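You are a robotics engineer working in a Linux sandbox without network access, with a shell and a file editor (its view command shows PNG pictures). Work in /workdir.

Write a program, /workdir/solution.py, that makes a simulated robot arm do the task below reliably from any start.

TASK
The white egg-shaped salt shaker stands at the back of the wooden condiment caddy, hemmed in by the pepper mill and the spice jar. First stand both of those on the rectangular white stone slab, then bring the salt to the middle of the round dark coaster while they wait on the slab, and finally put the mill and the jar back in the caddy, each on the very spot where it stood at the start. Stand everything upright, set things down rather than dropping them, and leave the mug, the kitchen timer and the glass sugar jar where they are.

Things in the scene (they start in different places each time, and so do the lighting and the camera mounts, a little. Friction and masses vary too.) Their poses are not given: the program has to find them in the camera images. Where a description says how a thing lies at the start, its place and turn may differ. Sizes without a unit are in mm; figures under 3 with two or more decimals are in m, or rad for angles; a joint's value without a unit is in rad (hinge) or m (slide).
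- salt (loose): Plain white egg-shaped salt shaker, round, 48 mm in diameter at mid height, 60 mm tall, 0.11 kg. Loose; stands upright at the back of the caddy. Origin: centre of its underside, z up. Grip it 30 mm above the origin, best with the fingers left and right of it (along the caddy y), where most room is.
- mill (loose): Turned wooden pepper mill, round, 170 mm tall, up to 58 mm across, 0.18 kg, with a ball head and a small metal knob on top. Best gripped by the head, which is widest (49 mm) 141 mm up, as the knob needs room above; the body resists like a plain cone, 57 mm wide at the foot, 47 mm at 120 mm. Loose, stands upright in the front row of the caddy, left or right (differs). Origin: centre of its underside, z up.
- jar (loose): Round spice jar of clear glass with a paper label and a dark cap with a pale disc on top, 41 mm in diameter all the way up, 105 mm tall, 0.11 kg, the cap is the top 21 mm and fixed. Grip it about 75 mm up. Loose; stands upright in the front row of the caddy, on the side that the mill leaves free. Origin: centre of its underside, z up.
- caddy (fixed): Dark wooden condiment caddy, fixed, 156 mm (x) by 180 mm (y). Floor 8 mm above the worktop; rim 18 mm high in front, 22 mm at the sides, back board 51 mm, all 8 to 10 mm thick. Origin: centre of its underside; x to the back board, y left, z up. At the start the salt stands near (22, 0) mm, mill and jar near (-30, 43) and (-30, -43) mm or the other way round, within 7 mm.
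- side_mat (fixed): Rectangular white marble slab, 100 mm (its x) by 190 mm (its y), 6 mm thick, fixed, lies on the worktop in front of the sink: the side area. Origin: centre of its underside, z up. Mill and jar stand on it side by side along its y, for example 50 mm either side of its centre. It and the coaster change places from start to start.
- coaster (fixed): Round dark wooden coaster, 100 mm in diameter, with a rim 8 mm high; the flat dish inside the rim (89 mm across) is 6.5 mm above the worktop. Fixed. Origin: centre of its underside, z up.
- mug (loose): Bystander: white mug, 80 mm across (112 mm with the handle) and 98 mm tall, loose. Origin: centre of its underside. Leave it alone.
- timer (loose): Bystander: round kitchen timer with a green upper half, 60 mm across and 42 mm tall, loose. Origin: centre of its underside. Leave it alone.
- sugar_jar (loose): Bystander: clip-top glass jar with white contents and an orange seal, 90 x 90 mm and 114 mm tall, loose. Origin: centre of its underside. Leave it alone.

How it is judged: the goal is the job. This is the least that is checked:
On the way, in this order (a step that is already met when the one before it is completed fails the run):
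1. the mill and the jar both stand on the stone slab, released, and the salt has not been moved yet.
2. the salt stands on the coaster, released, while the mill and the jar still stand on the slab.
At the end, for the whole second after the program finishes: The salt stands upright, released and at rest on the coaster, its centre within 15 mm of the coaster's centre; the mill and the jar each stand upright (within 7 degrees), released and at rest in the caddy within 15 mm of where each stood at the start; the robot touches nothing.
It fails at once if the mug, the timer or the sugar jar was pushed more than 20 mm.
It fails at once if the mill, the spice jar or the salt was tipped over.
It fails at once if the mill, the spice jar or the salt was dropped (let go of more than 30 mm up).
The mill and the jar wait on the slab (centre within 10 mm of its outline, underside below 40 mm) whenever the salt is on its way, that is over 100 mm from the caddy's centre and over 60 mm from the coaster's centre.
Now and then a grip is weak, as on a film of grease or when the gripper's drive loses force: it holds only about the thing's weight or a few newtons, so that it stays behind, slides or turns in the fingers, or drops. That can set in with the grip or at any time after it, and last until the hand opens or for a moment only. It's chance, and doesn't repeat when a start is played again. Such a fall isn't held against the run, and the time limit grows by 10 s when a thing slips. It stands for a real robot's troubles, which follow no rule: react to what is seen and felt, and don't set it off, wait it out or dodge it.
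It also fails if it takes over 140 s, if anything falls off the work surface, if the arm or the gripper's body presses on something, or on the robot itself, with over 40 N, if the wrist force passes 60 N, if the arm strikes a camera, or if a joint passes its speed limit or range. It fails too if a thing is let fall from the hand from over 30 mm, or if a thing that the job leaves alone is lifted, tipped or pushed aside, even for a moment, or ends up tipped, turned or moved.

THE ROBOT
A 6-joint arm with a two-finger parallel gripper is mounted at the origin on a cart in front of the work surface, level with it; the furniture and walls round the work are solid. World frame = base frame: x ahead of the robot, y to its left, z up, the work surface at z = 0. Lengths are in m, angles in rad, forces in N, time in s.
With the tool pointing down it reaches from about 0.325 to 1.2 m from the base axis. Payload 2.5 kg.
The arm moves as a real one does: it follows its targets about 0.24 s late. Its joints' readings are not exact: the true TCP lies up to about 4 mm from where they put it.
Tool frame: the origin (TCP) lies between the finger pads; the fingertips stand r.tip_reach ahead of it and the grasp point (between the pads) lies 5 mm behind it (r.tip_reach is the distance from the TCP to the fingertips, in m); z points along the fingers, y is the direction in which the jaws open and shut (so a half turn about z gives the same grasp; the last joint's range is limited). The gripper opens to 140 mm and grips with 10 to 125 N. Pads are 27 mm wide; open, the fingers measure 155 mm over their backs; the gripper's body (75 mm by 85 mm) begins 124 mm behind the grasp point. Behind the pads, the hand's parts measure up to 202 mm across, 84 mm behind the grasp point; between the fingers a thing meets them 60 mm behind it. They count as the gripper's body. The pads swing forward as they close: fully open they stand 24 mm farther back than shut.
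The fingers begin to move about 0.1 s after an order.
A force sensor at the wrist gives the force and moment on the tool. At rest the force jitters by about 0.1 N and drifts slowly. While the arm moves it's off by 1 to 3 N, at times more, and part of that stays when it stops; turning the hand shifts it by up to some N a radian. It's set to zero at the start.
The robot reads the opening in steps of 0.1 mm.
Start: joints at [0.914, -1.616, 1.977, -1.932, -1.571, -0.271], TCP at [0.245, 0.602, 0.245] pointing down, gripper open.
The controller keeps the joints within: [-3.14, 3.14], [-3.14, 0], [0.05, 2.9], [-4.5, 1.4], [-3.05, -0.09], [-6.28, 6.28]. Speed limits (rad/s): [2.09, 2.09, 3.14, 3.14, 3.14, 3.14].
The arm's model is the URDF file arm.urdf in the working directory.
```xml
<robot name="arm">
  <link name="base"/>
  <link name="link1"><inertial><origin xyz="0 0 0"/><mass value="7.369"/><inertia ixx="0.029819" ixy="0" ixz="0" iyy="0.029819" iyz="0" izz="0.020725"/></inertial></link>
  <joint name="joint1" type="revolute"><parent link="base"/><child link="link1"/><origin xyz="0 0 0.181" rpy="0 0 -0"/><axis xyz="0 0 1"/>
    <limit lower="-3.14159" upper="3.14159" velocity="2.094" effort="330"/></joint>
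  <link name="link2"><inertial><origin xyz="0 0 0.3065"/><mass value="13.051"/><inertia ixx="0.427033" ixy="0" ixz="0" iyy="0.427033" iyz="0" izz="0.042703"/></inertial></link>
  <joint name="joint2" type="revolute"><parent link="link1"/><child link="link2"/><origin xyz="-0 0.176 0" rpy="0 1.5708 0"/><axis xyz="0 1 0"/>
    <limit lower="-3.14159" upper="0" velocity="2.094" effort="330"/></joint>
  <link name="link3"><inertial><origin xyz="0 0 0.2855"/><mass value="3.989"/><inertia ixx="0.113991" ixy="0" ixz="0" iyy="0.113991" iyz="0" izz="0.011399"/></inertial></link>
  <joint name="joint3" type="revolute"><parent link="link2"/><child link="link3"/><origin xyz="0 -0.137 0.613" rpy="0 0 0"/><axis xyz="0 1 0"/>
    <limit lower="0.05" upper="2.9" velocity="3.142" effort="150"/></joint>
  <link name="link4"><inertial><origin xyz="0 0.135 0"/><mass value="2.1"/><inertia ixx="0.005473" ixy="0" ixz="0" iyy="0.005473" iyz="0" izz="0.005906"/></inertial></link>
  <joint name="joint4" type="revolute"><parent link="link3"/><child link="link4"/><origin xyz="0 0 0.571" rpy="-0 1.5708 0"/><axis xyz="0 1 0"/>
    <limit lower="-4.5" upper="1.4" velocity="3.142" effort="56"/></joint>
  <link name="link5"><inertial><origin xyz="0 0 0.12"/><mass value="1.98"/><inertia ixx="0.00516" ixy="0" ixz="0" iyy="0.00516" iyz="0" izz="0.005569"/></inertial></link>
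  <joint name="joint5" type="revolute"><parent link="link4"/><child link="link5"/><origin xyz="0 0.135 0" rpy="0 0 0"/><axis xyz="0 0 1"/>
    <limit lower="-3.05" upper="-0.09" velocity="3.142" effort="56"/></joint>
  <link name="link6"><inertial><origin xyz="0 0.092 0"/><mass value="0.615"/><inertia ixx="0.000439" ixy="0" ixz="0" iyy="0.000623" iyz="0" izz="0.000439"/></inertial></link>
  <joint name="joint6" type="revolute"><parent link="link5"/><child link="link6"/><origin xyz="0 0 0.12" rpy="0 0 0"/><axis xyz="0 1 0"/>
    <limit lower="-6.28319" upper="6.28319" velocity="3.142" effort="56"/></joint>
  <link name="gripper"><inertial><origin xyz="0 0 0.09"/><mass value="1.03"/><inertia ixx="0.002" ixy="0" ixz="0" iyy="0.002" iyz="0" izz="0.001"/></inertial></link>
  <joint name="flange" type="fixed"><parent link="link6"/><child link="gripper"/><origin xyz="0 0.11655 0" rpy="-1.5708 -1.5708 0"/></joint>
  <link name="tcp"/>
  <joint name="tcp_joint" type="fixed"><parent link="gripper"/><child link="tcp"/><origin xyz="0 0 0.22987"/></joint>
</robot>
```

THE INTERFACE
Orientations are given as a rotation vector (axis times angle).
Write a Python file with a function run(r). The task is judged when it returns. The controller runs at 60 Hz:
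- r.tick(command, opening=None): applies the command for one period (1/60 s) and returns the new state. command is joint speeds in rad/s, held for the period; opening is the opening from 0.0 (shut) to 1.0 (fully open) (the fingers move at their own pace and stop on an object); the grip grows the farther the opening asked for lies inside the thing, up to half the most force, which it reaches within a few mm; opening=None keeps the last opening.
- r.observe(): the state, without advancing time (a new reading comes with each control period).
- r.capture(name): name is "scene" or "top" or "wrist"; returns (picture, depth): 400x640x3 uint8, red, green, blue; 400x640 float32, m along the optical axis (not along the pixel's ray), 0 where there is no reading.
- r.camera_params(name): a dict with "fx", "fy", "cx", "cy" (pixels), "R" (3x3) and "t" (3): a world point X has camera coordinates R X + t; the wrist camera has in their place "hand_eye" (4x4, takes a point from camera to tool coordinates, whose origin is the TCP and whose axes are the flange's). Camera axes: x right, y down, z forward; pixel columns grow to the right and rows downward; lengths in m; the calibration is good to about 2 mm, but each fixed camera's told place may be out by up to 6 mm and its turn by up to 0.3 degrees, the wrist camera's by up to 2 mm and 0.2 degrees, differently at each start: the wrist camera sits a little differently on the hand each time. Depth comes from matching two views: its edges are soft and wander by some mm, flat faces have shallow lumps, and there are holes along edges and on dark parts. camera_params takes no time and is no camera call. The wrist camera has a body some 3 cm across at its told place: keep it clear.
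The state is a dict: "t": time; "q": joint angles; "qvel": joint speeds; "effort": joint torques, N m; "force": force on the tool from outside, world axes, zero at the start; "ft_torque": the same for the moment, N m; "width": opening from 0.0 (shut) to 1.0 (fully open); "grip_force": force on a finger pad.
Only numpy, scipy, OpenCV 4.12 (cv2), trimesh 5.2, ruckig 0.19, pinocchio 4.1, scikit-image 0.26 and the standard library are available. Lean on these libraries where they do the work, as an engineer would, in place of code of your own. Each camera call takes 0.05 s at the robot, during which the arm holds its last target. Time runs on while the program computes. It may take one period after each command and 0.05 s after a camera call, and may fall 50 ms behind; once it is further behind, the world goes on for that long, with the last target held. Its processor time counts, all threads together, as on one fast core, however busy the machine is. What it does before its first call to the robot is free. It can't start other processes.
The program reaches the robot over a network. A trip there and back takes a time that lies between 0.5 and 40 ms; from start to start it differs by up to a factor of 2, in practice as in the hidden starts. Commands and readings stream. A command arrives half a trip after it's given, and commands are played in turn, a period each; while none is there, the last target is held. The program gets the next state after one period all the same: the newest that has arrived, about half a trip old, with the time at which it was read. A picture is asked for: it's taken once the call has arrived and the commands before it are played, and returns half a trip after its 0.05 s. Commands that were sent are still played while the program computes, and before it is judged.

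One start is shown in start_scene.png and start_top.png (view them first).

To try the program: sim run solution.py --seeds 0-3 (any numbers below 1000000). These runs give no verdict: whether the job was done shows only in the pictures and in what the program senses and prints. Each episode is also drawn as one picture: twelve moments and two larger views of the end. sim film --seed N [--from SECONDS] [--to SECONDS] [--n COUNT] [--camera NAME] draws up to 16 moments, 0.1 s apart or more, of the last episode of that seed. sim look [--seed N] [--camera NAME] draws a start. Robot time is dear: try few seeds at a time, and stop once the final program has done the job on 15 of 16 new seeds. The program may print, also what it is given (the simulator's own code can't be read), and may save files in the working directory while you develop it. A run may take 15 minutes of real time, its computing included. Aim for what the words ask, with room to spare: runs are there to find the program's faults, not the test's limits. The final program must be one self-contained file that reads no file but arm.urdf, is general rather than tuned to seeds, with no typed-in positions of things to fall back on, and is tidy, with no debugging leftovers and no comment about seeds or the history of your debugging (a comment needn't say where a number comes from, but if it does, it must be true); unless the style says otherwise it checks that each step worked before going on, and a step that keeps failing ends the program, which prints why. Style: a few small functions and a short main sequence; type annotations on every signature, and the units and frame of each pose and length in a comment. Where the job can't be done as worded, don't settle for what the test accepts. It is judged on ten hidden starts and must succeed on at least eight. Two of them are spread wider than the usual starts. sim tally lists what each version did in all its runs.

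View /workdir/start_scene.png

View /workdir/start_top.png

```bash
cd /workdir; ls -la; sim --help; sim run --help; sim look --help; sim film --help; nproc; python -V
```

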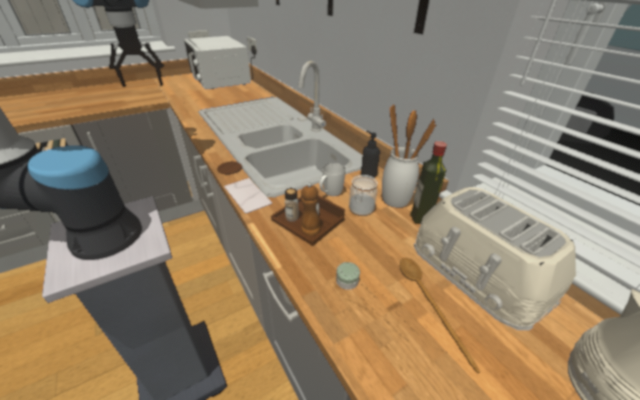

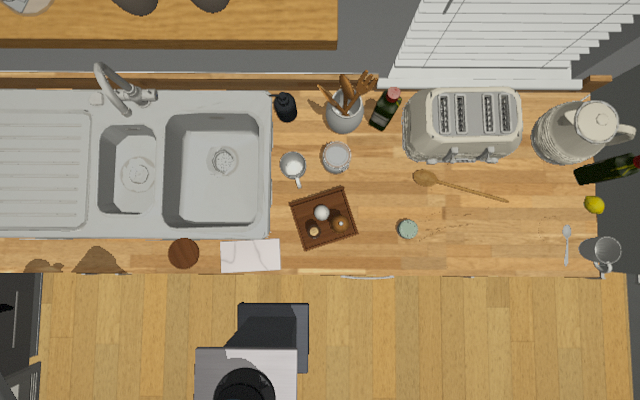

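```text
total 668
drwxr-xr-x  3 agent agent   4096 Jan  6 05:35 .
drwxr-xr-x 23 root  root    4096 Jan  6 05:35 ..
-rw-r--r--  1 agent agent   2862 Jan  1  1970 arm.urdf
drwxr-xr-x  2 agent agent   4096 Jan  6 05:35 pics
-rw-r--r--  1 agent agent 305925 Jan  1  1970 start_scene.png
-rw-r--r--  1 agent agent 357956 Jan  1  1970 start_top.png
usage: sim [-h] {run,look,film,tally} ...

positional arguments:
  {run,look,film,tally}

options:
  -h, --help            show this help message and exit
usage: sim run [-h] [--seeds SEEDS] [--film] program

positional arguments:
  program

options:
  -h, --help     show this help message and exit
  --seeds SEEDS
  --film
usage: sim look [-h] [--seed SEED] [--camera CAMERA]

options:
  -h, --help       show this help message and exit
  --seed SEED
  --camera CAMERA
usage: sim film [-h] [--seed SEED] [--from START] [--to STOP] [--n N]
                [--camera CAMERA]

options:
  -h, --help       show this help message and exit
  --seed SEED
  --from START
  --to STOP
  --n N
  --camera CAMERA
4
Python 3.13.15
```

```bash
cd /workdir; mkdir -p data; cat > grab.py <<'E'
import numpy as np, pickle, time, os
def run(r):
    d={}
    for n in ("top","scene","wrist"):
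        d[n]=(r.capture(n), r.camera_params(n))
    d['s']=r.observe(); d['tip']=r.tip_reach
    print(d['s'], d['tip'], [d[n][1] for n in ("top","scene","wrist")], [a for a in dir(r) if a[0]!='_'])
    pickle.dump(d,open(f"data/g{time.time():.3f}.pkl","wb"))
E
time sim run grab.py --seeds 0-5; ls data pics
```

```text
seed 0: ran (1.54 s)
  peaks (forces smoothed over 0.04 s; joint_speed as a share of its limit): {'wrist_N': 0.03, 'joint_speed': 0.0}
  printed:
    {'t': 0.225, 'q': array([ 0.91399659, -1.61630591,  1.97740485, -1.93189657, -1.57080924,
           -0.27099904]), 'qvel': array([ 0.00070116,  0.00119733,  0.00054921, -0.00018549,  0.00035784,
            0.00044901]), 'effort': array([-3.34812329e-03, -4.03316814e+01, -4.46341513e+01, -4.25753223e+00,
           -1.20735203e-03,  6.09060870e-03]), 'force': array([ 0.25305454,  0.07016023, -0.13910205]), 'ft_torque': array([-0.00209436,  0.00116764, -0.00399272]), 'grip_force': 0.0, 'width': 1.0003499999999999} 0.014 [{'fx': 427.7700232232471, 'fy': 427.7700232232471, 'cx': 315.74523090395456, 'cy': 200.17170105033688, 'R': array([[ 0.0026759 , -0.99999503,  0.00166629],
           [-0.99641392, -0.00280723, -0.08456606],
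           [ 0.08457032, -0.00143402, -0.99641648]]), 't': array([-0.20205479,  0.63246776,  1.30144626])}, {'fx': 310.3249580274425, 'fy': 310.3249580274425, 'cx': 319.07561225522664, 'cy': 200.8679427464622, 'R': array([[ 0.83882349, -0.54375016, -0.02666293],
           [-0.34439031, -0.49207282, -0.79953715],
           [ 0.42162835,  0.679853  , -0.60002452]]), 't': array([-0.63184164,  0.12765628,  0.9305312 ])}, {'fx': 325.46082240074645, 'fy': 325.46082240074645, 'cx': 323.76072683356887, 'cy': 198.98549206005544, 'hand_eye': array([[ 1.53678277e-04, -9.70571851e-01, -2.40811664e-01,
             7.94340583e-02],
           [ 9.99999976e-01,  1.86604337e-04, -1.13925726e-04,
            -2.29634699e-02],
           [ 1.55509604e-04, -2.40811641e-01,  9.70571857e-01,
            -2.10750660e-01],
           [ 0.00000000e+00,  0.00000000e+00,  0.00000000e+00,
             1.00000000e+00]])}] ['IKError', 'camera_params', 'capture', 'observe', 'tick', 'tip_reach']
seed 1: ran (1.51 s)
  peaks (forces smoothed over 0.04 s; joint_speed as a share of its limit): {'wrist_N': 0.03, 'joint_speed': 0.0}
  printed:
    {'t': 0.2, 'q': array([ 0.9139899 , -1.61629081,  1.97740014, -1.93190049, -1.57079973,
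           -0.27100338]), 'qvel': array([-0.00118772,  0.00138493, -0.00023396,  0.00091434,  0.00109034,
           -0.0004144 ]), 'effort': array([-1.02148879e-02, -4.03290885e+01, -4.46235035e+01, -4.27291847e+00,
           -1.39520974e-02,  3.22464511e-03]), 'force': array([-0.11038283, -0.09374095, -0.17130268]), 'ft_torque': array([-0.00533711,  0.00104706, -0.00102203]), 'grip_force': 0.0, 'width': 1.0003499999999999} 0.014 [{'fx': 427.7700232232471, 'fy': 427.7700232232471, 'cx': 315.74523090395456, 'cy': 200.17170105033688, 'R': array([[-0.01928739, -0.99979942,  0.00539636],
           [-0.99801107,  0.01892834, -0.06013005],
           [ 0.06001585, -0.00654538, -0.99817596]]), 't': array([-0.20628662,  0.604318  ,  1.3110613 ])}, {'fx': 310.3249580274425, 'fy': 310.3249580274425, 'cx': 319.07561225522664, 'cy': 200.8679427464622, 'R': array([[ 0.83945601, -0.54342224, -0.00242588],
           [-0.32615429, -0.50024887, -0.80210626],
           [ 0.43466883,  0.67412413, -0.59717641]]), 't': array([-0.65083274,  0.1351419 ,  0.90326836])}, {'fx': 325.46082240074645, 'fy': 325.46082240074645, 'cx': 323.76072683356887, 'cy': 198.98549206005544, 'hand_eye': array([[ 1.53678277e-04, -9.70571851e-01, -2.40811664e-01,
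             7.94338700e-02],
           [ 9.99999976e-01,  1.86604337e-04, -1.13925726e-04,
            -2.29616773e-02],
           [ 1.55509604e-04, -2.40811641e-01,  9.70571857e-01,
            -2.10751439e-01],
           [ 0.00000000e+00,  0.00000000e+00,  0.00000000e+00,
             1.00000000e+00]])}] ['IKError', 'camera_params', 'capture', 'observe', 'tick', 'tip_reach']
seed 2: ran (1.53 s)
  peaks (forces smoothed over 0.04 s; joint_speed as a share of its limit): {'wrist_N': 0.03, 'joint_speed': 0.0}
  printed:
    {'t': 0.225, 'q': array([ 0.91398456, -1.61629504,  1.97741876, -1.93190326, -1.57079381,
           -0.27099706]), 'qvel': array([-1.28888636e-03, -5.66365190e-04, -3.57681526e-04,  6.23361845e-04,
           -3.92509105e-05,  9.56337212e-04]), 'effort': array([ 7.13570403e-04, -4.03189223e+01, -4.46421007e+01, -4.26198546e+00,
           -1.29694555e-02,  1.46547681e-02]), 'force': array([-0.20927854,  0.04090197, -0.08482433]), 'ft_torque': array([-0.00085094, -0.00529013, -0.00493471]), 'grip_force': 0.0, 'width': 1.0003499999999999} 0.014 [{'fx': 427.7700232232471, 'fy': 427.7700232232471, 'cx': 315.74523090395456, 'cy': 200.17170105033688, 'R': array([[-0.02937475, -0.99955451, -0.00528196],
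           [-0.99622291,  0.029708  , -0.08159255],
           [ 0.08171312,  0.00286525, -0.99665177]]), 't': array([-0.19438309,  0.62343532,  1.32960056])}, {'fx': 310.3249580274425, 'fy': 310.3249580274425, 'cx': 319.07561225522664, 'cy': 200.8679427464622, 'R': array([[ 0.84451486, -0.53552011,  0.00358608],
           [-0.32183105, -0.51285684, -0.79586597],
           [ 0.42804138,  0.67096653, -0.60546222]]), 't': array([-0.64107716,  0.10739574,  0.93214953])}, {'fx': 325.46082240074645, 'fy': 325.46082240074645, 'cx': 323.76072683356887, 'cy': 198.98549206005544, 'hand_eye': array([[ 1.53678277e-04, -9.70571851e-01, -2.40811664e-01,
             7.94334604e-02],
           [ 9.99999976e-01,  1.86604337e-04, -1.13925726e-04,
            -2.29567953e-02],
           [ 1.55509604e-04, -2.40811641e-01,  9.70571857e-01,
            -2.10753673e-01],
           [ 0.00000000e+00,  0.00000000e+00,  0.00000000e+00,
             1.00000000e+00]])}] ['IKError', 'camera_params', 'capture', 'observe', 'tick', 'tip_reach']
seed 3: ran (1.54 s)
  peaks (forces smoothed over 0.04 s; joint_speed as a share of its limit): {'wrist_N': 0.03, 'joint_speed': 0.0}
  printed:
    {'t': 0.225, 'q': array([ 0.91399906, -1.61629232,  1.97739627, -1.93190846, -1.57079355,
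           -0.27100941]), 'qvel': array([ 0.00144342,  0.00080069, -0.0021451 , -0.00153945,  0.00021299,
            0.00092892]), 'effort': array([ 5.37042935e-03, -4.03300785e+01, -4.46315151e+01, -4.24969041e+00,
            2.72064700e-03,  5.95818453e-03]), 'force': array([-0.12401822, -0.31952384, -0.16892783]), 'ft_torque': array([-0.0004866 ,  0.00486431, -0.00189227]), 'grip_force': 0.0, 'width': 1.0003499999999999} 0.014 [{'fx': 427.7700232232471, 'fy': 427.7700232232471, 'cx': 315.74523090395456, 'cy': 200.17170105033688, 'R': array([[-0.01249962, -0.99991607, -0.00340659],
           [-0.99762493,  0.01270162, -0.06769909],
           [ 0.06773668,  0.00255228, -0.99769997]]), 't': array([-0.20584387,  0.61623373,  1.33195292])}, {'fx': 310.3249580274425, 'fy': 310.3249580274425, 'cx': 319.07561225522664, 'cy': 200.8679427464622, 'R': array([[ 0.86095595, -0.50820205,  0.02203453],
           [-0.28851973, -0.52354559, -0.80165852],
           [ 0.41894058,  0.68383528, -0.59737601]]), 't': array([-0.63344291,  0.10779993,  0.93080495])}, {'fx': 325.46082240074645, 'fy': 325.46082240074645, 'cx': 323.76072683356887, 'cy': 198.98549206005544, 'hand_eye': array([[ 1.53678277e-04, -9.70571851e-01, -2.40811664e-01,
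             7.94333696e-02],
           [ 9.99999976e-01,  1.86604337e-04, -1.13925726e-04,
            -2.29613750e-02],
           [ 1.55509604e-04, -2.40811641e-01,  9.70571857e-01,
            -2.10750955e-01],
           [ 0.00000000e+00,  0.00000000e+00,  0.00000000e+00,
             1.00000000e+00]])}] ['IKError', 'camera_params', 'capture', 'observe', 'tick', 'tip_reach']
seed 4: ran (1.56 s)
  peaks (forces smoothed over 0.04 s; joint_speed as a share of its limit): {'wrist_N': 0.03, 'joint_speed': 0.0}
  printed:
    {'t': 0.2417, 'q': array([ 0.91398702, -1.61629747,  1.97740268, -1.93190576, -1.57079958,
           -0.27100259]), 'qvel': array([-0.00129242, -0.0001523 ,  0.00011084,  0.00050808,  0.00051518,
           -0.00043544]), 'effort': array([ 5.57816305e-03, -4.03281776e+01, -4.46489724e+01, -4.25244796e+00,
           -5.07576142e-04, -1.00051269e-02]), 'force': array([-0.08620767,  0.13096423,  0.00503264]), 'ft_torque': array([-0.002595 ,  0.0001249, -0.0006723]), 'grip_force': 0.0, 'width': 1.0003499999999999} 0.014 [{'fx': 427.7700232232471, 'fy': 427.7700232232471, 'cx': 315.74523090395456, 'cy': 200.17170105033688, 'R': array([[-0.0328823 , -0.99944238,  0.00580392],
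           [-0.99569956,  0.03225483, -0.08684476],
           [ 0.08660913, -0.00863462, -0.99620495]]), 't': array([-0.2013856 ,  0.64380582,  1.29053614])}, {'fx': 310.3249580274425, 'fy': 310.3249580274425, 'cx': 319.07561225522664, 'cy': 200.8679427464622, 'R': array([[ 0.84107018, -0.54091814,  0.00291898],
           [-0.33558352, -0.52601376, -0.78146863],
           [ 0.42424599,  0.6562904 , -0.6239377 ]]), 't': array([-0.64633923,  0.11792402,  0.91971399])}, {'fx': 325.46082240074645, 'fy': 325.46082240074645, 'cx': 323.76072683356887, 'cy': 198.98549206005544, 'hand_eye': array([[ 1.53678277e-04, -9.70571851e-01, -2.40811664e-01,
             7.94341947e-02],
           [ 9.99999976e-01,  1.86604337e-04, -1.13925726e-04,
            -2.29626002e-02],
           [ 1.55509604e-04, -2.40811641e-01,  9.70571857e-01,
            -2.10751337e-01],
           [ 0.00000000e+00,  0.00000000e+00,  0.00000000e+00,
             1.00000000e+00]])}] ['IKError', 'camera_params', 'capture', 'observe', 'tick', 'tip_reach']
seed 5: ran (1.52 s)
  peaks (forces smoothed over 0.04 s; joint_speed as a share of its limit): {'wrist_N': 0.03, 'joint_speed': 0.0}
  printed:
    {'t': 0.2167, 'q': array([ 0.91399673, -1.61630434,  1.97738929, -1.9318986 , -1.57079676,
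           -0.27100297]), 'qvel': array([ 0.00184615, -0.00014754, -0.00033699,  0.00086132, -0.00118164,
           -0.00032487]), 'effort': array([-2.54875330e-03, -4.03307223e+01, -4.46345115e+01, -4.24564300e+00,
            1.32982304e-02, -1.45789629e-02]), 'force': array([-0.01315761, -0.31754741, -0.08210913]), 'ft_torque': array([-0.00191285,  0.00104604, -0.00239725]), 'grip_force': 0.0, 'width': 1.0003499999999999} 0.014 [{'fx': 427.7700232232471, 'fy': 427.7700232232471, 'cx': 315.74523090395456, 'cy': 200.17170105033688, 'R': array([[-0.01984175, -0.99980092,  0.00210338],
           [-0.99550712,  0.01956163, -0.09264399],
           [ 0.09258441, -0.00393215, -0.99569708]]), 't': array([-0.20369418,  0.62612557,  1.3199712 ])}, {'fx': 310.3249580274425, 'fy': 310.3249580274425, 'cx': 319.07561225522664, 'cy': 200.8679427464622, 'R': array([[ 0.82845504, -0.55993765, -0.01149228],
           [-0.33438368, -0.47806756, -0.8121816 ],
           [ 0.44927697,  0.67669878, -0.5832915 ]]), 't': array([-0.64472317,  0.1633287 ,  0.89078014])}, {'fx': 325.46082240074645, 'fy': 325.46082240074645, 'cx': 323.76072683356887, 'cy': 198.98549206005544, 'hand_eye': array([[ 1.53678277e-04, -9.70571851e-01, -2.40811664e-01,
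             7.94334456e-02],
           [ 9.99999976e-01,  1.86604337e-04, -1.13925726e-04,
            -2.29578379e-02],
           [ 1.55509604e-04, -2.40811641e-01,  9.70571857e-01,
            -2.10753065e-01],
           [ 0.00000000e+00,  0.00000000e+00,  0.00000000e+00,
             1.00000000e+00]])}] ['IKError', 'camera_params', 'capture', 'observe', 'tick', 'tip_reach']
6 run
data:
g1799213755.775.pkl
g1799213755.907.pkl
g1799213755.924.pkl
g1799213755.936.pkl
g1799213759.986.pkl
g1799213760.070.pkl

pics:

real	0m10.615s
user	0m0.022s
sys	0m0.004s
```

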